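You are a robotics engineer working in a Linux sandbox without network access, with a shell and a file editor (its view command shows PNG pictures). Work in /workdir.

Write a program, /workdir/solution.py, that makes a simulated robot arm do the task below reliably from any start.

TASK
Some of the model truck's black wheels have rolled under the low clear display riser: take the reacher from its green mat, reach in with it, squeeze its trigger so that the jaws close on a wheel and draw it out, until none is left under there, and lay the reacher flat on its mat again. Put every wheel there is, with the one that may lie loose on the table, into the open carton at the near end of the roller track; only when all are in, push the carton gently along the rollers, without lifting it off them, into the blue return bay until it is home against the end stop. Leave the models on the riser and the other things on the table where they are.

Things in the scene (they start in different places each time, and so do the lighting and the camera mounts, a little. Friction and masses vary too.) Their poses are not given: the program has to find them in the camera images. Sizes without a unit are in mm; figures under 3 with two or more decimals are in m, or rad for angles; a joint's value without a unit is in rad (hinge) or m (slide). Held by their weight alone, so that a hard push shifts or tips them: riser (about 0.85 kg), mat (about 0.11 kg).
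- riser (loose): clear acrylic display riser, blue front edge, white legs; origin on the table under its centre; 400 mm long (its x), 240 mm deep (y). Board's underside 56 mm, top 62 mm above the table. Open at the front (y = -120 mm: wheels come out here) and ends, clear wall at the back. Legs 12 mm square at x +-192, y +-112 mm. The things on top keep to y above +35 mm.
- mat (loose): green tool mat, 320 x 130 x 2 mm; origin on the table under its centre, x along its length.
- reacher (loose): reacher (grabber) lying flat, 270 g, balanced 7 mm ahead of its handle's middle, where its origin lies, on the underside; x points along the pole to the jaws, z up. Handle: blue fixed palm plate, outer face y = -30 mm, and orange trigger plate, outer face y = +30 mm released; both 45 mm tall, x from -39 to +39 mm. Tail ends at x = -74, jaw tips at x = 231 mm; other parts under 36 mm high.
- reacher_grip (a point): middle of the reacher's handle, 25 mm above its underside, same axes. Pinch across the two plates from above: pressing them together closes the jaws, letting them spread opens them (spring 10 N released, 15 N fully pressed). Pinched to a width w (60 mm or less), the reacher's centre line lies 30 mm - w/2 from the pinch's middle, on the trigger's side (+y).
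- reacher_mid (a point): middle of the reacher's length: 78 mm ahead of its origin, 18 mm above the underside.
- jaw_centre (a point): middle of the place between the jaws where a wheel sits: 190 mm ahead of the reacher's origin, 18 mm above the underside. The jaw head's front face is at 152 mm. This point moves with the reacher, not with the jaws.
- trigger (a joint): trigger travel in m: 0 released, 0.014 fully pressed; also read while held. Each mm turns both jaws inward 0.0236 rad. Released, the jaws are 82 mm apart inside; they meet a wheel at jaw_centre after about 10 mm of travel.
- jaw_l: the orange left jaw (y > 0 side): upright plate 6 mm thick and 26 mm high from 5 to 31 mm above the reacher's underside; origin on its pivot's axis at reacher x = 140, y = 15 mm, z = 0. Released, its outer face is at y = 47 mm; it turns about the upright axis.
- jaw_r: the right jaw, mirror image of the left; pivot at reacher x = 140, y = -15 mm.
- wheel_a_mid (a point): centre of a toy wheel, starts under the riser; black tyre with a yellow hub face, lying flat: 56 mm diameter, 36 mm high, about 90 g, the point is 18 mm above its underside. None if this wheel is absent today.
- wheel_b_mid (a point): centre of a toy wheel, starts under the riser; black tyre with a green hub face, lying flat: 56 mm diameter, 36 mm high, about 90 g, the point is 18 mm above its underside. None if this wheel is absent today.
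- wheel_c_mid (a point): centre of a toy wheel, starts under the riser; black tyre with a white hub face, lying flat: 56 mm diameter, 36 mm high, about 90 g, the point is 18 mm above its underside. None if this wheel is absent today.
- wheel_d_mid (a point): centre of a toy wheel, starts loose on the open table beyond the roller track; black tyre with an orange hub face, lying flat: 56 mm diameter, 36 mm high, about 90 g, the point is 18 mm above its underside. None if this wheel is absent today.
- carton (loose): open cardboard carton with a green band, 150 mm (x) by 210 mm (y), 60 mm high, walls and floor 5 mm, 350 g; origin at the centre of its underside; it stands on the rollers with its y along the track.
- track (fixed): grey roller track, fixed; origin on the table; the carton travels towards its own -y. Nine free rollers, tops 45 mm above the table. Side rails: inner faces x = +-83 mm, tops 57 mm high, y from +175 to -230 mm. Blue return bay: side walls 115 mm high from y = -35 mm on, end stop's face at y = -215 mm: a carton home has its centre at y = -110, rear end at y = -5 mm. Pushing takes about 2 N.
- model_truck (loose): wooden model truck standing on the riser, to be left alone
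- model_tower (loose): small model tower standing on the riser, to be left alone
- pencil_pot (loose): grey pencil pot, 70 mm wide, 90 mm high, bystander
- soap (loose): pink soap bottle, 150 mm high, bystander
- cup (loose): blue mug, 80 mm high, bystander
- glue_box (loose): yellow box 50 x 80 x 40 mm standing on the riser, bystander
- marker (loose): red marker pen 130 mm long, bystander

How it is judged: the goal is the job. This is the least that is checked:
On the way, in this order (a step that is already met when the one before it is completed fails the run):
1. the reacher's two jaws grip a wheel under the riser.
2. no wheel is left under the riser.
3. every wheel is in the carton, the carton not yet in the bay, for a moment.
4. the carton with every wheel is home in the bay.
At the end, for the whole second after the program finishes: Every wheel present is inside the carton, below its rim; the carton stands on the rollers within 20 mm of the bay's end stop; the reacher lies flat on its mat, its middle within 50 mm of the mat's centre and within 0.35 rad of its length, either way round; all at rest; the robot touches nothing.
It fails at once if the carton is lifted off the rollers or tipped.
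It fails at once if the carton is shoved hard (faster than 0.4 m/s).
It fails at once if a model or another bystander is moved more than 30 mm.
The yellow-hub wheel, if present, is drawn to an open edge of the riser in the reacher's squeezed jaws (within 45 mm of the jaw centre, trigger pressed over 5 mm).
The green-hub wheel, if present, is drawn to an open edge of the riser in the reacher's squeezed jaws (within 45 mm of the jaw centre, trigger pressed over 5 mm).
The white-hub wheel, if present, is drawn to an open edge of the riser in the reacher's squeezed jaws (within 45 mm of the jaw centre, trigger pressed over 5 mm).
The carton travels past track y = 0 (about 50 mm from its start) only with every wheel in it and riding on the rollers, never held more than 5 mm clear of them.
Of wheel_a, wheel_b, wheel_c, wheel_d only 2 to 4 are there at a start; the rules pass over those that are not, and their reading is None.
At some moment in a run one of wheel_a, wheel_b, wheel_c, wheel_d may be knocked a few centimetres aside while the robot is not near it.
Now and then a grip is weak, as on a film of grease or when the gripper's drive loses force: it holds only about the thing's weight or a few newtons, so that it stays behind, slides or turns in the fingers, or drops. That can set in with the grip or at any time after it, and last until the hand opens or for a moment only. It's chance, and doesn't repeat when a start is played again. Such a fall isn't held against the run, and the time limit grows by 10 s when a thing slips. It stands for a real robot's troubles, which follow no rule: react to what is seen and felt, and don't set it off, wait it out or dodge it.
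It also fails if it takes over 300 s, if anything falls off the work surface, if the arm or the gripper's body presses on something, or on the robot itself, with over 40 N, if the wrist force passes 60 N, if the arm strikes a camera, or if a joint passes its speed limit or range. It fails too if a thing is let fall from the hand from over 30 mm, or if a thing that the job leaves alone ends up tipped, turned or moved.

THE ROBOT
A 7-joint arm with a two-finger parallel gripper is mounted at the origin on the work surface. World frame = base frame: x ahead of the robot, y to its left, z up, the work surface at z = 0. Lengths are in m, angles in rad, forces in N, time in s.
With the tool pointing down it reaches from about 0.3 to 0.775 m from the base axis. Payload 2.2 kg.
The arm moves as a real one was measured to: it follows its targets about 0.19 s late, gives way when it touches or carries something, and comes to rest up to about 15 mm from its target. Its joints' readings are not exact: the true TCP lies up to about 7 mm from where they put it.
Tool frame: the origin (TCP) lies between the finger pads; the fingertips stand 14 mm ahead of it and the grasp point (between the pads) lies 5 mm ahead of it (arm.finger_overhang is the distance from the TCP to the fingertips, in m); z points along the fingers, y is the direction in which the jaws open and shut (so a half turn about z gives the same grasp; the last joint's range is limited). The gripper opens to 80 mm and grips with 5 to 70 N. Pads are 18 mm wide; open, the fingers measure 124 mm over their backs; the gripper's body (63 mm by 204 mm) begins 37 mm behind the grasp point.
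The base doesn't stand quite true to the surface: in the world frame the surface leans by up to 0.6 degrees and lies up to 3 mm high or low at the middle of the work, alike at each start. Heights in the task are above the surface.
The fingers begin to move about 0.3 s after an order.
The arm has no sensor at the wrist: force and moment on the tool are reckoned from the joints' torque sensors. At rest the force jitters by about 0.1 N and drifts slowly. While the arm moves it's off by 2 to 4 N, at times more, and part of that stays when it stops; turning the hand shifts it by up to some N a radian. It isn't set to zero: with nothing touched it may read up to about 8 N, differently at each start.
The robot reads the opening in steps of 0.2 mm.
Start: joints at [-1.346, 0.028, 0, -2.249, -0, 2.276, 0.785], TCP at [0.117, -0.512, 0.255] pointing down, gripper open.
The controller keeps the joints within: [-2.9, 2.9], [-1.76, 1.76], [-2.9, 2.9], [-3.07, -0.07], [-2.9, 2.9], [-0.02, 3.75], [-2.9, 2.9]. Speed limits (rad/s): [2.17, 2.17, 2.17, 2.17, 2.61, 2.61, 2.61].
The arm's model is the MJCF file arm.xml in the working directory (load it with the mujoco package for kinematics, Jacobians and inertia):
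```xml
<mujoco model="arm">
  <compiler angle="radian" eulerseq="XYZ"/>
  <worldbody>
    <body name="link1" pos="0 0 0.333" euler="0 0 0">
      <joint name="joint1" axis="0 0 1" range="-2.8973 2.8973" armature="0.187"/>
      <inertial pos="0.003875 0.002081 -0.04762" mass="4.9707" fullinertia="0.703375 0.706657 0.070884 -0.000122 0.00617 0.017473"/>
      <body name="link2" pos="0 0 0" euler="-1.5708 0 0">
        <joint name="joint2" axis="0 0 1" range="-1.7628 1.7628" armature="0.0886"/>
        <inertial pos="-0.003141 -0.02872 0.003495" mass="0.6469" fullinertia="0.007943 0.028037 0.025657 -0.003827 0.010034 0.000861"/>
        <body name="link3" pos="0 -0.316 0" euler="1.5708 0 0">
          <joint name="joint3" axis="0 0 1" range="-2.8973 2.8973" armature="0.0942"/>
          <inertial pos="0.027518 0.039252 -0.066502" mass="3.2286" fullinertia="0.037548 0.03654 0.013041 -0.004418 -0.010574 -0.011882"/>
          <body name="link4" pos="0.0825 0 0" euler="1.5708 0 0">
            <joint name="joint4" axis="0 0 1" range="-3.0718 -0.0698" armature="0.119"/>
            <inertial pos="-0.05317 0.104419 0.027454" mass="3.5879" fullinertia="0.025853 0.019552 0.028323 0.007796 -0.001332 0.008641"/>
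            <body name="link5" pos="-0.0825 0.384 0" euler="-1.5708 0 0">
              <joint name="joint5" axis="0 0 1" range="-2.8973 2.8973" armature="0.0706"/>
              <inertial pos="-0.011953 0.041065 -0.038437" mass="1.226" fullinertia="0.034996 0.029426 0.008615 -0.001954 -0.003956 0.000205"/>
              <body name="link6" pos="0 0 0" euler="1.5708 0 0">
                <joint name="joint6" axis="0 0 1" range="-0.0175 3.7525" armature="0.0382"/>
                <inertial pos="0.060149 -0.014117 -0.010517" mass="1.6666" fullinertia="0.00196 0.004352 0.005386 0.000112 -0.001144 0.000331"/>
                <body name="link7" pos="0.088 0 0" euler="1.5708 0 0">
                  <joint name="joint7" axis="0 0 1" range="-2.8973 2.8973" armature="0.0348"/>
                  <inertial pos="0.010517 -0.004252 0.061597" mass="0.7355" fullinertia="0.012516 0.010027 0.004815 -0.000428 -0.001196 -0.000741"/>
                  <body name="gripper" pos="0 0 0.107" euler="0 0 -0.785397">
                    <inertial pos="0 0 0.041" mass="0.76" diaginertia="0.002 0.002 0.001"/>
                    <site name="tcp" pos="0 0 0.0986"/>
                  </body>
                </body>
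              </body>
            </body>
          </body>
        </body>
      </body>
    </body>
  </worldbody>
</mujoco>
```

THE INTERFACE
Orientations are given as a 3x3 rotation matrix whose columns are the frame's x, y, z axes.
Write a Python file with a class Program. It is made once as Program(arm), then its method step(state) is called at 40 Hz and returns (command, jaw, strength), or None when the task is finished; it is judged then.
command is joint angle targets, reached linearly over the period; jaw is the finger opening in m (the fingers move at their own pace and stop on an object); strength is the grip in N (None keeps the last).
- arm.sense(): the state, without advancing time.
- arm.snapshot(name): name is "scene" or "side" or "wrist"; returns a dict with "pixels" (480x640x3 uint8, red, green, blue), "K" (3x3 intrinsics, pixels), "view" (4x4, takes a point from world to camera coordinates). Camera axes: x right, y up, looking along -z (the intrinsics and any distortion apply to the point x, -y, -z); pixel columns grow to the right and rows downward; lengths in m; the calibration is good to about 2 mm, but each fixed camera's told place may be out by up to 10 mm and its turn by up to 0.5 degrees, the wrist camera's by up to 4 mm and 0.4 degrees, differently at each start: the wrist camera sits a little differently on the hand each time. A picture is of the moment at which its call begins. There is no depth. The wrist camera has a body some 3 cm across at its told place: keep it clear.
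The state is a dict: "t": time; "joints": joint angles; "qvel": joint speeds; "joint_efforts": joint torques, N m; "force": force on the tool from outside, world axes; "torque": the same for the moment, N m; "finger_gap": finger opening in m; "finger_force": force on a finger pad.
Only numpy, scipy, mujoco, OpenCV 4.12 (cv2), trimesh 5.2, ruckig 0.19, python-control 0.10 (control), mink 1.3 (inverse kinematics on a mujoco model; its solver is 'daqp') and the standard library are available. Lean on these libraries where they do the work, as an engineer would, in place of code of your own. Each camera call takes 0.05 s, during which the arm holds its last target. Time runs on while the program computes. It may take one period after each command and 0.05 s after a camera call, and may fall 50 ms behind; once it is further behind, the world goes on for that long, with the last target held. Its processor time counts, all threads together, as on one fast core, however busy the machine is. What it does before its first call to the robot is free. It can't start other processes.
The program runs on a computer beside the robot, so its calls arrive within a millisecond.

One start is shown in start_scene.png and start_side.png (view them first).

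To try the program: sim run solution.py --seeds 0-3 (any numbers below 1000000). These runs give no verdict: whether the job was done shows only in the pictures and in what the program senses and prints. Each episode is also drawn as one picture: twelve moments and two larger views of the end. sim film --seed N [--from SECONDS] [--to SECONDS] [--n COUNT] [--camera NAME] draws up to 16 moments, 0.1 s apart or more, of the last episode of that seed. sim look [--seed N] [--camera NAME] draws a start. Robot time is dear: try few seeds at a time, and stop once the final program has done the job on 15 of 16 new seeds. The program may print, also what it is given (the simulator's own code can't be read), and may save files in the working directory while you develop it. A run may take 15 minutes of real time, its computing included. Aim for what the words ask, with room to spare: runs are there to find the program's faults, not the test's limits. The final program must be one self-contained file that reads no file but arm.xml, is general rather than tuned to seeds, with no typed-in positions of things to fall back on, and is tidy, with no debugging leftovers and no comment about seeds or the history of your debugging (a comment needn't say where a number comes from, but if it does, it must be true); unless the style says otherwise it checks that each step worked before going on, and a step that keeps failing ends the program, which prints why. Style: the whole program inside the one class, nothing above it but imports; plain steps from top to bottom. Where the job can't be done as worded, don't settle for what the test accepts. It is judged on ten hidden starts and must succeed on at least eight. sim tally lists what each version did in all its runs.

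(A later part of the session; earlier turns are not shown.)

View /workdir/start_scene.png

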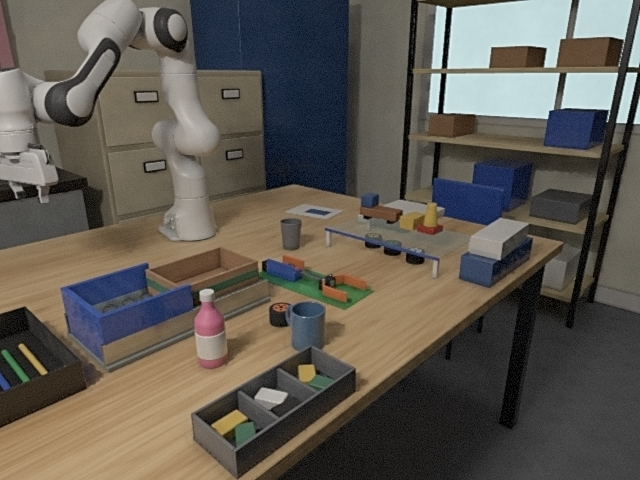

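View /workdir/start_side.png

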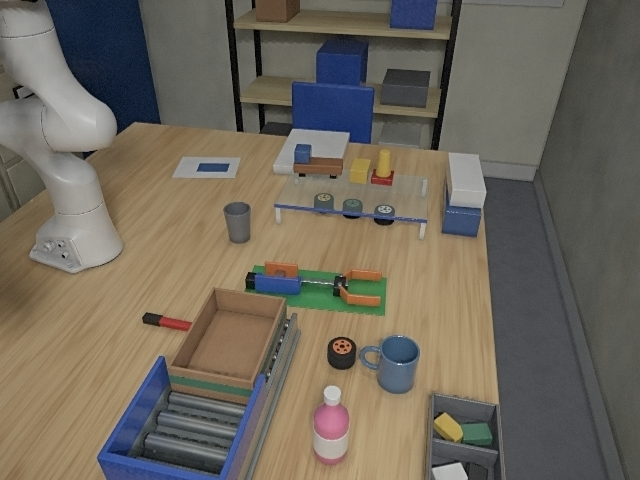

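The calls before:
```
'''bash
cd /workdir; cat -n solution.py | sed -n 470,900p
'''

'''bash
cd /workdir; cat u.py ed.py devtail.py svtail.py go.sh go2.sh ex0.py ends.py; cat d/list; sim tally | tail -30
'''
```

```text
   470	        seen = self.find_wheels_either_way_up(shot, self.CARTON_FLOOR + self.WHEEL_H, self.carton[:2], 0.15)
   471	        self.boxed = [w for w in seen if np.all(abs(self.within(self.carton, w)) < (0.07, 0.10))]
   472	
   473	    def push_carton_home(self):
   474	        """Push on the carton's rear wall with both fingers until the end stop is felt, then check by eye."""
   475	        yaw, z = self.track[2] + np.pi / 2, 0.093
   476	        behind = 0.105 + 0.010  # the carton's half length and the fingers' half width
   477	        for _ in range(3):
   478	            start = self.at(self.track, (0, self.within(self.track, self.carton[:2])[1] + behind + 0.02))
   479	            goal = self.at(self.track, (0, self.CARTON_HOME + behind - 0.008))
   480	            self.jaw = 0.04
   481	            yield from self.move((*start, 0.15, yaw))
   482	            yield from self.lower(z)
   483	            try:
   484	                yield from self.move((*goal, z, yaw), 0.045, limit=8)
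   485	                yield from self.wait(0.3)
   486	            except self.Trouble:
   487	                pass  # the end stop
   488	            x, y = self.at((*self.measured_pose()[:2], yaw), (0.015, 0))
   489	            yield from self.move((x, y, z, yaw), 0.05)
   490	            yield from self.move((x, y, self.CLEAR_Z, yaw))
   491	            self.carton[:2] = self.at((x, y, yaw), (-behind - 0.015, 0))
   492	            yield from self.look_at_carton()
   493	            if self.within(self.track, self.carton[:2])[1] < self.CARTON_HOME + 0.008:
   494	                return
   495	        raise self.Trouble("the carton will not go home")
   496	
   497	    # ------------------------------------------------------------------ room for the hand
   498	
   499	    def obstacles(self, wheels=(), more=()):
   500	        """Points (x, y, height) on the carton, track and bystanders, these wheels, and more (outline, height)."""
   501	        parts = [(self.at(self.carton, self.outline(-0.070, 0.070, -0.100, 0.100)), self.CARTON_RIM),
   502	                 (self.at(self.carton, self.outline(-0.075, 0.075, -0.105, 0.105)), self.CARTON_RIM),
   503	                 (self.at(self.track, self.outline(-0.095, 0.095, -0.230, 0.175)), 0.057),
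   504	                 (self.at(self.track, self.outline(0.083, 0.092, -0.225, -0.035)), 0.118),
   505	                 (self.at(self.track, self.outline(-0.092, -0.083, -0.225, -0.035)), 0.118), *more]
   506	        parts += [(self.rim(wheel), self.WHEEL_H) for wheel in wheels]
   507	        return np.vstack([self.bystanders] + [np.c_[xy, np.full(len(xy), top)] for xy, top in parts])
   508	
   509	    def hand_room(self, obstacles, place, floor, gap):
   510	        """The least sideways room around the hand when it is down on a wheel that lies at the given height."""
   511	        fingers_and_body = ((-0.011, 0.011, gap / 2 + 0.016, floor + 0.014),
   512	                            (-0.012, 0.012, gap / 2 + 0.021, floor + 0.045),
   513	                            (-0.032, 0.032, 0.102, floor + 0.060))
   514	        camera = (*self.at(place, self.mount[:2, 3] * (1, -1)), place[2])
   515	        return min(self.room(obstacles, place, fingers_and_body),
   516	                   self.room(obstacles, camera, [(-0.018, 0.018, 0.018, floor + 0.088)]))
   517	
   518	    def room(self, obstacles, pose, boxes):
   519	        """The least sideways room around boxes (back, front, half width, underside) laid along a pose's x."""
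   520	        x, y = self.within(pose, obstacles[:, :2]).T
   521	        return min(np.max([back - x, x - front, abs(y) - half], axis=0)[obstacles[:, 2] > underside].min(initial=1.0)
   522	                   for back, front, half, underside in boxes)
   523	
   524	    def map_bystanders(self, shots):
   525	        """Points (x, y, height) on the other things: places in the air that no picture sees the table through."""
   526	        found, below = [], True
   527	        for level in (0.025, 0.062, 0.092):
   528	            views = [self.plan_view(shot, level, cell=0.003) for shot in shots]
   529	            seen = np.array([view[1] for view in views])
   530	            table = np.array([self.bare_table(image, visible) for image, visible, _ in views])
   531	            solid = (seen.sum(axis=0) >= 2) & ~table.any(axis=0)
   532	            solid = cv2.morphologyEx((solid & below).astype(np.uint8), cv2.MORPH_OPEN, np.ones((3, 3)))
   533	            below = cv2.dilate(solid, np.ones((5, 5))) > 0
   534	            xy = views[0][2][solid > 0]
   535	            known = ((abs(self.within(self.mat, xy)) < (0.19, 0.085)).all(axis=1)
   536	                     | (abs(self.within(self.track, xy)) < (0.122, 0.24)).all(axis=1)
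   537	                     | (abs(self.within(self.riser, xy) - (0, 0.15)) < (0.21, 0.17)).all(axis=1))
   538	            for wheel in self.loose:
   539	                known |= np.linalg.norm(xy - wheel, axis=1) < self.WHEEL_R + 0.008
   540	            found.append(np.c_[xy[~known], np.full((~known).sum(), level)])
   541	        return np.vstack(found)
   542	
   543	    def bare_table(self, image, seen):
   544	        """Wood, lit or in shadow. Shiny things mirror the wood too, but both darker and greyer than it."""
   545	        wood, red = seen & self.wood(image), image[..., 0] * seen
   546	        lit = red > 0.66 * cv2.dilate(cv2.medianBlur(red, 7), np.ones((31, 31)))
   547	        warmth = red / (image[..., 2] + 1.0)
   548	        table = wood & (lit | (warmth > 0.96 * np.median(warmth[wood])))
   549	        return cv2.erode(table.astype(np.uint8), np.ones((2, 2)))
   550	
   551	    # ------------------------------------------------------------------ seeing
   552	
   553	    def look(self, spot, z, yaw, back=0.0):
   554	        """Take a wrist picture with the camera above a spot (or `back` beyond it), the TCP at height z."""
   555	        yaw = self.wrist_yaw(spot, yaw)
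   556	        xy = self.at((*spot, yaw), (back - 0.071, -0.019))
   557	        xy *= min(1.0, (self.REACH - 0.15 * z) / np.linalg.norm(xy))
   558	        self.jaw = self.OPEN
   559	        yield from self.move((*xy, z, yaw))
   560	        yield from self.settle(0.006)
   561	        return self.picture("wrist")
   562	
   563	    def picture(self, name):
   564	        """A snapshot, with the camera's pose in the table's frame."""
   565	        joints = self.arm.sense()["joints"]
   566	        shot = self.arm.snapshot(name)
   567	        told_camera = np.linalg.inv(shot["view"])
   568	        if name != "wrist":
   569	            return dict(shot, camera=self.base @ told_camera)
   570	        if self.mount is None:
   571	            self.mount = np.linalg.inv(self.kinematics(joints)) @ told_camera
   572	        hand = self.hand(joints)
   573	        return dict(shot, hand=hand, camera=hand @ self.mount)
   574	
   575	    def calibrate_wrist_camera(self, shots):
   576	        """Adjust the camera's place on the hand until the rays to matching features meet, most of them on the table."""
   577	        sift = cv2.SIFT_create(900, contrastThreshold=0.01, edgeThreshold=8, enable_precise_upscale=True)
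   578	        features = []
   579	        for shot in shots:
   580	            keys, descriptors = sift.detectAndCompute(cv2.cvtColor(shot["pixels"][:345], cv2.COLOR_RGB2GRAY), None)
   581	            rays = np.c_[cv2.KeyPoint_convert(keys), np.ones(len(keys))] @ np.linalg.inv(shot["K"]).T * (1, -1, -1)
   582	            features.append((rays / np.linalg.norm(rays, axis=1, keepdims=True), descriptors))
   583	        pairs = [(i, j, features[i][0][best.queryIdx], features[j][0][best.trainIdx])
   584	                 for i, j in itertools.combinations(range(len(shots)), 2)
   585	                 for best, second in cv2.BFMatcher().knnMatch(features[i][1], features[j][1], k=2)
   586	                 if best.distance < 0.75 * second.distance]
   587	        first, second, rays_a, rays_b = map(np.array, zip(*pairs))
   588	        hands = np.array([shot["hand"] for shot in shots])
   589	
   590	        def mount(change):
   591	            return self.mount @ self.rigid(Rotation.from_rotvec(change[3:]), change[:3])
   592	
   593	        def meet(change):
   594	            cameras = hands @ mount(change)
   595	            a = np.einsum("nij,nj->ni", cameras[first, :3, :3], rays_a)
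   596	            b = np.einsum("nij,nj->ni", cameras[second, :3, :3], rays_b)
   597	            baseline = cameras[second, :3, 3] - cameras[first, :3, 3]
   598	            normal = np.cross(a, b)
   599	            sine = np.linalg.norm(normal, axis=1) + 1e-9
   600	            height = cameras[first, 2, 3] + a[:, 2] * (np.cross(baseline, b) * normal).sum(axis=1) / sine ** 2
   601	            return (normal * baseline).sum(axis=1) / sine, height, sine
   602	
   603	        spread, change = np.array([0.002] * 3 + [0.004] * 3), np.zeros(6)
   604	        for noise, slab in ((0.002, 0.0), (0.0007, 0.006), (0.0004, 0.003)):
   605	            miss, height, sine = meet(change)
   606	            good = (abs(miss) < 5 * noise) & (height > -0.02) & (height < 0.15) & (sine > 0.1)
   607	            on_table = good & (abs(height) < slab)
   608	
   609	            def residuals(change):
   610	                miss, height, sine = meet(change)
   611	                r = np.r_[miss[good], (height * sine)[on_table]] / noise
   612	                return np.r_[np.sign(r) * np.sqrt(np.log1p(r * r)), change / spread]
   613	
   614	            change = least_squares(residuals, change, x_scale=spread, ftol=1e-4).x
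   615	        self.mount = mount(change)
   616	        for shot in shots:
   617	            shot["camera"] = shot["hand"] @ self.mount
   618	
   619	    def plan_view(self, shot, z, frame=(0.5, 0.0, 0.0), half=(0.4, 0.65), cell=0.002):
   620	        """The picture laid on the level plane at height z: its colours, which cells are seen, and their (x, y)."""
   621	        u, v = np.meshgrid(*(np.arange(-h, h + cell / 2, cell) for h in half))
   622	        xy = self.at(frame, np.dstack([u, v]))
   623	        pixel = self.project(shot, np.dstack([xy, np.full(u.shape, z)])).astype(np.float32)
   624	        image = cv2.remap(shot["pixels"], pixel, None, cv2.INTER_LINEAR, borderMode=cv2.BORDER_REPLICATE)
   625	        last_row = 345 if "hand" in shot else 479  # the fingers fill the bottom of the wrist picture
   626	        return image, ((pixel >= 0) & (pixel <= (639, last_row))).all(axis=2), xy
   627	
   628	    def patches(self, shot, colour, z, **window):
   629	        """The connected patches of a colour within the arm's reach, each as an array of (x, y)."""
   630	        image, seen, xy = self.plan_view(shot, z, **window)
   631	        mask = colour(image) & seen & (np.linalg.norm(xy, axis=2) < self.REACH + 0.09)
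   632	        count, labels, stats, _ = cv2.connectedComponentsWithStats(cv2.dilate(mask.astype(np.uint8), np.ones((3, 3))))
   633	        return [xy[(labels == i) & mask] for i in range(1, count) if stats[i, cv2.CC_STAT_AREA] > 150]
   634	
   635	    def joined(self, patches, length, width):
   636	        """The biggest patch, with all the others that fit into a rectangle of this size together with it."""
   637	        whole = np.zeros((0, 2))
   638	        for patch in sorted(patches, key=len, reverse=True):
   639	            both = np.vstack([whole, patch])
   640	            if np.less(self.bounding_box(both)[1:], (length, width)).all():
   641	                whole = both
   642	        return whole
   643	
   644	    def find_mat(self, shot):
   645	        mat = self.joined(self.patches(shot, self.green, 0.002), 0.35, 0.16)
   646	        if not len(mat) or self.bounding_box(mat)[1] < 0.26:
   647	            raise self.Trouble("cannot make out the mat")
   648	        return self.bounding_box(mat)[0]
   649	
   650	    def find_riser(self, shot):
   651	        """The middle of the riser's blue front edge, with y pointing in under the board."""
   652	        for patch in self.patches(shot, self.bluish, 0.059):
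   653	            pose, length, width = self.bounding_box(patch)
   654	            if length > 0.3 and width < 0.04:
   655	                if self.within(pose, self.mat[:2])[1] > 0:
   656	                    pose[2] += np.pi
   657	                return pose
   658	        raise self.Trouble("cannot see the riser's front edge")
   659	
   660	    def find_bay_roughly(self, shot):
   661	        """The middle of the biggest blue thing in front of the riser."""
   662	        bay = self.joined([patch for patch in self.patches(shot, self.blue, 0.115)
   663	                           if self.within(self.riser, patch.mean(axis=0))[1] < 0], 0.28, 0.24)
   664	        if not len(bay):
   665	            raise self.Trouble("cannot see the return bay")
   666	        return self.bounding_box(bay)[0][:2]
   667	
   668	    def find_track(self, shot):
   669	        """The track's pose, and whether all of the bay was seen: from above a U that opens towards +y."""
   670	        patches = self.patches(shot, self.blue, 0.115, frame=(*shot["camera"][:2, 3], 0), half=(0.25, 0.2), cell=0.001)
   671	        if not patches:
   672	            raise self.Trouble("cannot see the return bay")
   673	        walls = max(patches, key=len)
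   674	        pose, length, width = self.bounding_box(walls)
   675	        turns = pose[2] + np.pi / 2 * np.arange(4)
   676	        rim_cells = [(self.within((*pose[:2], turn), walls)[:, 1] > 0.080).sum() for turn in turns]
   677	        pose[2] = self.wrapped(turns[np.argmin(rim_cells)])
   678	        return np.append(self.at(pose, (0, 0.130)), pose[2]), 0.178 < width and length < 0.198
   679	
   680	    def find_reacher(self, shot, near):
   681	        """The blue palm plate is 100 mm long, and its two stubs point towards the trigger."""
   682	        best = None
   683	        for patch in self.patches(shot, self.blue, 0.046, frame=(*near, 0.0), half=(0.22, 0.22), cell=0.0007):
   684	            patch = patch[self.within(self.riser, patch)[:, 1] < -0.006]
   685	            if len(patch) < 300:
   686	                continue
   687	            pose, length, width = self.bounding_box(patch)
   688	            local = self.within(pose, patch)
   689	            if local[abs(local[:, 0]) < 0.03, 1].sum() > 0:
   690	                pose[2] += np.pi
   691	            pose = np.append(self.at(pose, (0, 0.030 - width / 2)), self.wrapped(pose[2]))
   692	            distance = np.linalg.norm(pose[:2] - near)
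   693	            if 0.09 < length < 0.125 and 0.02 < width < 0.06 and (best is None or distance < best[0]):
   694	                best = distance, pose
   695	        if best is None:
   696	            raise self.Trouble("cannot see the reacher's handle")
   697	        return best[1]
   698	
   699	    def find_carton(self, shot):
   700	        """Match the inner and outer edges of the carton's brown rim, between the rails."""
   701	        along = self.within(self.track, self.carton[:2])[1]
   702	        centre = self.at(self.track, (0, along))
   703	        best = None
   704	        for yaw in self.track[2] + np.arange(-0.07, 0.071, 0.01):
   705	            image, _, xy = self.plan_view(shot, self.CARTON_RIM, (*centre, yaw), (0.090, 0.170), 0.001)
   706	            shade = np.log(image.astype(np.float32) + 10)
   707	            sides = np.linalg.norm(cv2.blur(cv2.Sobel(shade, -1, 1, 0), (1, 180)), axis=2)
   708	            ends = np.linalg.norm(cv2.blur(cv2.Sobel(shade, -1, 0, 1), (120, 1)), axis=2)
   709	            score = sum(np.sqrt(np.minimum(np.roll(edges, shift, axis), 3.0))
   710	                        for edges, axis, shifts in ((sides, 1, (-75, -70, 70, 75)), (ends, 0, (-105, -100, 100, 105)))
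   711	                        for shift in shifts)
   712	            brown = cv2.blur(self.wood(image).astype(np.float32), (120, 1))
   713	            score = (score + 2 * (np.roll(brown, 102, 0) + np.roll(brown, -102, 0)))[107:-107, 78:-78]
   714	            if best is None or score.max() > best[0]:
   715	                best = score.max(), np.append(xy[107:-107, 78:-78].reshape(-1, 2)[score.argmax()], yaw)
   716	        return best[1]
   717	
   718	    def find_wheels(self, shot, z, centre, radius):
   719	        """Wheels whose top is at height z: a bright or coloured hub with dark grey tyre all round it."""
   720	        cell = 0.001
   721	        image, seen, xy = self.plan_view(shot, z, (*centre, 0.0), (radius, radius), cell)
   722	        value, colour = image.max(axis=2).astype(np.float32), np.ptp(image, axis=2)
   723	        shade = np.log(value + colour + 10)
   724	        u, v = np.meshgrid(*[np.arange(-26, 27) * cell] * 2)
   725	        r, sector = np.hypot(u, v), np.floor(np.arctan2(v, u) / (np.pi / 4)) % 8
   726	        contrasts = []
   727	        for k in range(8):
   728	            hub, tyre = (sector == k) & (r > 0.0145) & (r < 0.0185), (sector == k) & (r > 0.020) & (r < 0.025)
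   729	            contrasts.append(cv2.filter2D(shade, -1, hub / hub.sum() - tyre / tyre.sum()))
   730	        ring = (r > 0.020) & (r < 0.025)
   731	        grey = cv2.filter2D(colour / (value + 30), -1, ring / ring.sum()) < 0.22
   732	        all_round = 2 * np.min(contrasts, axis=0) - np.mean(contrasts, axis=0)
   733	        score = all_round * grey * cv2.erode(seen.astype(np.uint8), np.ones((31, 31)))
   734	        veiled = (abs(self.within(self.riser, xy) - (0, 0.11)) < (0.21, 0.15)).all(axis=2)
   735	        peaks = np.argwhere((score > np.where(veiled, 0.08, 0.15)) & (score == cv2.dilate(score, np.ones((41, 41)))))
   736	        return [xy[row, column] for row, column in peaks]
   737	
   738	    def find_wheels_either_way_up(self, shot, z, centre, radius):
   739	        """A wheel that fell may lie hub down: a plain black disc, away from the bystanders."""
   740	        hub_up = self.find_wheels(shot, z, centre, radius)
   741	        image, seen, xy = self.plan_view(shot, z, (*centre, 0.0), (radius, radius), 0.001)
   742	        value = image.max(axis=2)
   743	        black = seen & (value < 0.62 * np.percentile(value[seen], 80)) & (np.ptp(image, axis=2) < 0.16 * (value + 30.0))
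   744	        black = cv2.morphologyEx(black.astype(np.uint8), cv2.MORPH_CLOSE, np.ones((3, 3)))
   745	        inset = cv2.distanceTransform(black, cv2.DIST_L2, 5)
   746	        count, labels = cv2.connectedComponents((inset > 23).astype(np.uint8))
   747	        discs = [xy[labels == i].mean(axis=0) for i in range(1, count) if inset[labels == i].max() < 33]
   748	        taken = np.vstack([self.bystanders[self.bystanders[:, 2] > 0.09, :2], *hub_up])
   749	        return hub_up + [disc for disc in discs if np.linalg.norm(taken - disc, axis=1).min(initial=1.0) > 0.03]
   750	
   751	    def sort_wheels(self, shots, find):
   752	        """Find the wheels on the table, and tell those under the riser from those that can be picked up."""
   753	        sightings = []
   754	        for shot in shots:
   755	            below = shot["camera"][:2, 3]
   756	            sightings += [(np.linalg.norm(wheel - below), wheel) for wheel in find(shot, self.WHEEL_H, below, 0.30)]
   757	        wheels = []
   758	        for _, wheel in sorted(sightings, key=lambda s: s[0]):
   759	            on_track = (abs(self.within(self.track, wheel) + (0, 0.0275)) < (0.105, 0.21)).all()
   760	            if not on_track and np.linalg.norm(wheel) < self.REACH + 0.09 and all(
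   761	                    np.linalg.norm(wheel - w) > 0.045 for w in wheels):
   762	                wheels.append(wheel)
   763	        covered = [self.within(self.riser, w)[1] > -0.045 for w in wheels]
   764	        self.under = [w for w, c in zip(wheels, covered) if c]
   765	        self.loose = [w for w, c in zip(wheels, covered) if not c]
   766	
   767	    def tyre_brightness(self, shot, wheels):
   768	        """For wheels at these places, a fixed camera's brightness on the tread and just around the wheel.
   769	
   770	        Brightness is relative to the surroundings, so that shadows count for little; the blue edge is left out (NaN).
   771	        """
   772	        value = shot["pixels"].max(axis=2).astype(np.float32)
   773	        value /= cv2.morphologyEx(cv2.blur(value, (5, 5)), cv2.MORPH_CLOSE, np.ones((31, 31))) + 1
   774	        value[self.bluish(shot["pixels"])] = np.nan
   775	        x, y = shot["camera"][:2, 3] - self.riser[:2]
   776	        angles = np.arctan2(y, x) + np.arcsin(np.linspace(-1, 1, 15))
   777	        facing = np.c_[np.cos(angles), np.sin(angles)]
   778	        tread = [(*(0.026 * side), z) for side in facing for z in np.linspace(0.003, 0.033, 7)]
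   779	        around = [(*(0.036 * side), 0.0) for side in facing] + [
   780	            (*(0.034 * facing[end]), z) for end in (0, -1) for z in np.linspace(0.006, 0.036, 6)] + [
   781	            (*(-0.038 * side), self.WHEEL_H) for side in facing]
   782	        centres = np.c_[wheels, np.zeros(len(wheels))][:, None]
   783	        return [cv2.remap(value, self.project(shot, centres + points).astype(np.float32), None, cv2.INTER_LINEAR)
   784	                for points in (tread, around)]
   785	
   786	    def tyre_contrast(self, shot, wheels):
   787	        tread, around = (np.clip(b, 0.55, 0.85) for b in self.tyre_brightness(shot, wheels))
   788	        return (np.ma.masked_invalid(around).mean(axis=1) - np.ma.masked_invalid(tread).mean(axis=1)).filled(0)
   789	
   790	    def camera_offset(self, shot):
   791	        """How far from their true places a fixed camera sees the wheels under the riser."""
   792	        shifts = np.array(list(itertools.product(np.arange(-0.04, 0.04, 0.001), np.arange(-0.06, 0.06, 0.002))))
   793	        fit = sum((self.tyre_contrast(shot, wheel + shifts) for wheel in self.under), -1e-3 * np.hypot(*shifts.T))
   794	        return shifts[np.argmax(fit)]
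   795	
   796	    def find_deep_wheel(self, side):
   797	        """A wheel so far in that the models hide it from above shows to the side camera, as a dark drum."""
   798	        grid = itertools.product(np.arange(-0.17, 0.17, 0.002), np.arange(0.11, 0.21, 0.003))
   799	        places = self.at(self.riser, list(grid))
   800	        contrast = self.tyre_contrast(side, places + self.offsets["side"])
   801	        for wheel in self.under:
   802	            contrast[(abs(self.within((*wheel, self.riser[2]), places)) < (0.05, 0.11)).all(axis=1)] = 0
   803	        return [places[np.argmax(contrast)]] if contrast.max() > 0.08 else []
   804	
   805	    def tyre_missing(self, wheel, before=None):
   806	        """The share of a wheel's tread that is not dark where it should be (and was, in the picture `before`).
   807	
   808	        The wrist camera cannot see past the held reacher, so this is how a knocked wheel is noticed meanwhile.
   809	        """
   810	        place = [wheel + self.offsets["scene"]]
   811	        now = self.tyre_brightness(self.picture("scene"), place)[0]
   812	        if before is not None:
   813	            now = now[self.tyre_brightness(before, place)[0] < 0.62]
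   814	        return (now > 0.72).sum() / max(np.isfinite(now).sum(), 1)
   815	
   816	    @staticmethod
   817	    def blue(image):
   818	        r, g, b = np.moveaxis(image.astype(np.float32), -1, 0)
   819	        return (b > 1.3 * r + 4) & (b > 1.25 * g + 4)
   820	
   821	    @staticmethod
   822	    def bluish(image):
   823	        """Thin blue lines blur into the wood behind them."""
   824	        r, g, b = np.moveaxis(image.astype(np.float32), -1, 0)
   825	        return b > 1.03 * np.maximum(r, g) + 5
   826	
   827	    @staticmethod
   828	    def green(image):
   829	        r, g, b = np.moveaxis(image.astype(np.float32), -1, 0)
   830	        return (g > 1.2 * r + 4) & (g > 1.15 * b + 4)
   831	
   832	    @staticmethod
   833	    def wood(image):
   834	        """Brown, and clearly warmer than grey things look under this picture's light."""
   835	        r, g, b = np.moveaxis(image.astype(np.float32), -1, 0)
   836	        warmth = (r - b) / (b + 20)
   837	        brown = (warmth > 0.18) & (g > 1.06 * b) & (r > g) & (r < 1.45 * g)
   838	        return brown & (warmth > 0.6 * np.median(warmth[brown]))
   839	
   840	    @staticmethod
   841	    def project(shot, points):
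   842	        camera = shot["camera"]
   843	        image = (points - camera[:3, 3]) @ camera[:3, :3] * (1, -1, -1) @ shot["K"].T
   844	        return image[..., :2] / np.maximum(image[..., 2:], 1e-3)
   845	
   846	    # ------------------------------------------------------------------ moving
   847	
   848	    def move(self, goal, speed=0.35, limit=25, held=None):
   849	        """Go in a straight line; stop and report if the force changes by `limit` newtons or `held` turns false."""
   850	        plan, path = ruckig.InputParameter(4), ruckig.Trajectory(4)
   851	        plan.current_position, plan.target_position = list(self.pose), list(map(float, goal))
   852	        plan.max_velocity = [speed] * 3 + [min(1.3, 4 * speed)]
   853	        plan.max_acceleration = [2.5 * speed] * 3 + [2.5]
   854	        plan.max_jerk = [12 * speed] * 3 + [12.0]
   855	        plan.synchronization = ruckig.Synchronization.Phase
   856	        plan.minimum_duration = abs(np.hypot(*goal[:2]) - np.hypot(*self.pose[:2])) / 0.15  # spares the elbow
   857	        ruckig.Ruckig(4).calculate(plan, path)
   858	        at_rest = np.mean(self.forces, axis=0)
   859	        for t in np.arange(0, path.duration + self.LAG_TICKS * self.TICK, self.TICK):
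   860	            self.pose = np.array(path.at_time(min(t + self.TICK, path.duration))[0])
   861	            yield
   862	            if np.linalg.norm(np.mean(self.forces, axis=0) - at_rest) > limit:
   863	                self.pose = self.measured_pose()
   864	                self.targets.clear()
   865	                raise self.Trouble("the hand ran into something")
   866	            if held is not None and not held():
   867	                raise self.Trouble("the grip gave way")
   868	
   869	    def lower(self, z):
   870	        """Go straight down to height z, or until something bears the hand."""
   871	        try:
   872	            yield from self.move((*self.pose[:2], z, self.pose[3]), 0.10, limit=9)
   873	        except self.Trouble:
   874	            pass
   875	        yield from self.settle()
   876	
   877	    def let_go(self, gap):
   878	        yield from self.grip(gap, 20)
   879	        yield from self.move((*self.pose[:2], max(self.pose[2], self.CLEAR_Z - 0.04), self.pose[3]), 0.25, limit=35)
   880	
   881	    def grip(self, gap, strength):
   882	        """Order an opening and wait for the fingers to stop; returns the opening they stopped at."""
   883	        self.jaw, self.strength = gap, strength
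   884	        yield from self.wait(0.4)
   885	        gaps = collections.deque(maxlen=7)
   886	        for _ in range(80):
   887	            gaps.append(self.state["finger_gap"])
   888	            if len(gaps) == gaps.maxlen and np.ptp(gaps) < 0.0003:
   889	                break
   890	            yield
   891	        return self.state["finger_gap"]
   892	
   893	    def settle(self, tolerance=0.0012):
   894	        for _ in range(50):
   895	            off = np.linalg.norm((self.measured_pose() - self.pose)[:3])
   896	            if off < tolerance and abs(self.state["qvel"]).max() < 0.025:
   897	                return
   898	            yield
   899	
   900	    def wait(self, seconds):
```

```text
import pickle,numpy as np,cv2,mujoco
np.set_printoptions(precision=4,suppress=True,linewidth=170)
m=mujoco.MjModel.from_xml_path('arm.xml');D=mujoco.MjData(m)
def fk(q):
    D.qpos[:]=q;mujoco.mj_kinematics(m,D);T=np.eye(4);T[:3,:3]=D.site_xmat[0].reshape(3,3);T[:3,3]=D.site_xpos[0];return T
def bp(s,u,v,z):
    T=np.linalg.inv(s['view']);K=s['K']
    r=T[:3,:3]@np.array([(u-K[0,2])/K[0,0],-(v-K[1,2])/K[1,1],-1]);return (T[:3,3]+r*(z-T[2,3])/r[2])
def tri(obs):
    A=0;b=0;L=[]
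    for s,u,v in obs:
        o=np.linalg.inv(s['view'])[:3,3];r=bp(s,u,v,0)-o;r/=np.linalg.norm(r);P=np.eye(3)-np.outer(r,r);A=A+P;b=b+P@o;L.append((P,o))
    x=np.linalg.solve(A,b);return x,np.array([np.linalg.norm(P@(x-o)) for P,o in L])
def ortho(s,z,x0,x1,y0,y1,r=.001):
    P=s['K']@np.diag([1,-1,-1])@s['view'][:3]
    H=P@np.array([[r,0,x0],[0,-r,y1],[0,0,z],[0,0,1]])
    return cv2.warpPerspective(s['pixels'],H,(int((x1-x0)/r),int((y1-y0)/r)),flags=cv2.WARP_INVERSE_MAP|cv2.INTER_LINEAR)
def run(f):
    r=pickle.load(open(f'd/run_{f}.pkl','rb'))
    for s in r['shots']:
        if s['pixels'].ndim<3: s['pixels']=cv2.imdecode(s['pixels'],1)
    return r
def ed(*pairs,f='solution.py'):
    s=open(f).read()
    for a,b in zip(pairs[::2],pairs[1::2]):
        assert s.count(a)==1,(s.count(a),a)
        s=s.replace(a,b)
    open(f,'w').write(s)

import pickle, zlib, sys, traceback
Base=Program
class Program(Base):
    def __init__(s,arm):
        super().__init__(arm); s.log=[]; s.shots=[]; s.ev=[]
    def note(s,*a):
        s.ev.append(('%6.1f '%s.state['t'])+' '.join(str(np.round(x,4)) if not isinstance(x,str) else x for x in a))
    def picture(s,name):
        d=super().picture(name); d['t']=s.state['t']; d['name']=name; d['q']=s.state['joints']; d['by']=sys._getframe(1).f_code.co_name
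        s.shots.append(d); return d
    def step(s,st):
        try: r=super().step(st)
        except Exception: traceback.print_exc(file=sys.stdout); r=None
        if hasattr(s,'pose'): s.log.append((st,s.pose.copy(),s.jaw,s.strength,s.bias.copy()))
        if r is None:
            d=s.shots[0];n='d/run_%08x.pkl'%zlib.crc32(d['K'].tobytes()+d['view'].tobytes());print(n)
            keep={k:v for k,v in vars(s).items() if isinstance(v,(np.ndarray,int,float,bool)) or k in('under','loose','boxed')}
            s.shots=[dict(d,pixels=cv2.imencode('.jpg',d['pixels'],[1,97,cv2.IMWRITE_JPEG_SAMPLING_FACTOR,cv2.IMWRITE_JPEG_SAMPLING_FACTOR_444])[1]) for d in s.shots]
            pickle.dump(dict(log=s.log,shots=s.shots,ev=s.ev,v=keep),open(n,'wb'))
        return r
def wrapg(n):
    f=getattr(Base,n)
    def g(s,*a,**k):
        s.note(n,*[x for x in a if not(isinstance(x,np.ndarray) and x.size>8)]); r=yield from f(s,*a,**k)
        if n=='grip': s.note('   gap/force',r,s.state['finger_force'])
        if n=='look_at_carton': s.note('   carton',s.within(s.track,s.carton[:2]),s.carton[2]-s.track[2],'boxed',[s.within(s.carton,w) for w in s.boxed])
        if n in('survey','look_for_wheels'): s.note('   mat',s.mat,'riser',s.riser,'track',s.track,'under',*[s.within(s.riser,w) for w in s.under],'loose',*s.loose)
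        return r
    setattr(Program,n,g)
for n in 'survey look_for_wheels draw_wheel take_reacher set_reacher_down pick_wheel place_wheel look_at_carton push_carton_home grip'.split(): wrapg(n)
def wrapf(n):
    f=getattr(Base,n)
    def g(s,*a,**k):
        r=f(s,*a,**k)
        if n=='pick_yaw':
            if sys._getframe(1).f_code.co_name=='pick_wheel': s.note('   yaw,room',r)
        elif n=='tyre_missing': s.note('   tyre','parked' if len(a)==1 else 'under',r)
        elif n=='plan_reach': s.note('   plan',s.within(s.riser,r[1][:2]),r[1][2]-s.riser[2]-np.pi/2,r[2])
        elif n=='find_deep_wheel':
            if r: s.note('   DEEP',s.within(s.riser,r[0]))
        elif n=='place_in_carton': s.note('   slot',s.within(s.carton,r[0]),r[1])
        else: s.note('  ',n,r)
        return r
    setattr(Program,n,g)
for n in 'handle_shift find_reacher pick_yaw tyre_missing find_deep_wheel plan_reach place_in_carton'.split(): wrapf(n)

Dev=Program
class Program(Dev):
    def job(s):
        s.ik.update(s.state["joints"] + s.JOINT_ZERO);s.pose=s.measured_pose()
        yield from s.survey()
        yield from s.look_at_carton()
        yield from s.look_at_reacher()
cat solution.py devtail.py > dev.py; sim run dev.py --seeds $1
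bash go.sh $1 | tee out | grep -v -E "drawn, picture|printed:"; [ -z "$2" ] && bash evs.sh $(grep -o 'run_[0-9a-f]*' out | cut -c5-)
import numpy as np, pickle, zlib
class Program:
    def __init__(s,arm):
        s.arm=arm
    def step(s,st):
        d={n:s.arm.snapshot(n) for n in ('scene','side','wrist')}
        n='d/st_%08x.pkl'%zlib.crc32(d['side']['K'].tobytes()+d['side']['view'].tobytes());print(n)
        pickle.dump(d,open(n,'wb'))
import sys,re,cv2,numpy as np
ims=[]
for f in re.findall(r'/workdir/pics/film\S+png',open(sys.argv[1]).read()):
    im=cv2.resize(cv2.imread(f)[675:],None,fx=.8,fy=.8,interpolation=cv2.INTER_AREA);cv2.putText(im,f.split('_')[-1],(5,50),0,1,(0,0,255),2);ims.append(im)
if len(ims)%2: ims.append(ims[0]*0)
cv2.imwrite('pics/m.png',np.vstack([np.hstack(ims[i:i+2]) for i in range(0,len(ims),2)]))
d/st_f1fec16d.pkl
d/st_4dd6cbad.pkl
d/st_eb7fc5ce.pkl
d/st_317b2f29.pkl
d/st_2d978e7e.pkl
d/st_5fd8b9fc.pkl
d/st_6796c240.pkl
d/st_2d96bbcd.pkl
d/st_a643a7e7.pkl
d/st_ba7e4c07.pkl
d/st_384192dd.pkl
d/st_d83fed3b.pkl
versions 1-5: 18 runs
version 6, dev.py: 1 runs, on seeds 3; peak wrist force 10 N, highest fall 1 mm, largest shift of a thing to be left alone 0 mm
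version 7, dev.py: 3 runs, on seeds 0-2; peak wrist force 20 N, highest fall 1 mm, largest shift of a thing to be left alone 48 mm
version 8, dev.py: 3 runs, on seeds 4-6; peak wrist force 20 N, highest fall 0 mm, largest shift of a thing to be left alone 0 mm
version 9, dev.py: 3 runs, on seeds 1,5-6; peak wrist force 8 N, highest fall 0 mm, largest shift of a thing to be left alone 0 mm
version 10, dev.py: 4 runs, on seeds 7-10; peak wrist force 16 N, highest fall 28 mm, largest shift of a thing to be left alone 0 mm
version 11, injB.py: 1 runs, on seeds 4; peak wrist force 5 N, highest fall 15 mm, largest shift of a thing to be left alone 0 mm
version 12, injC.py: 1 runs, on seeds 9; peak wrist force 19 N, highest fall 50 mm, largest shift of a thing to be left alone 0 mm
version 13, injA.py: 1 runs, on seeds 0; peak wrist force 20 N, highest fall 102 mm, largest shift of a thing to be left alone 0 mm
version 14, injA.py: 1 runs, on seeds 8; peak wrist force 16 N, highest fall 52 mm, largest shift of a thing to be left alone 0 mm
version 15, injB.py: 1 runs, on seeds 4; peak wrist force 5 N, highest fall 20 mm, largest shift of a thing to be left alone 0 mm
version 16, solution.py as it stands: 8 runs, on seeds 100-107; peak wrist force 12 N, highest fall 0 mm, largest shift of a thing to be left alone 0 mm
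version 17, sv.py: 12 runs, on seeds 20-29,103,106; peak wrist force 2 N, highest fall 0 mm, largest shift of a thing to be left alone 0 mm
```

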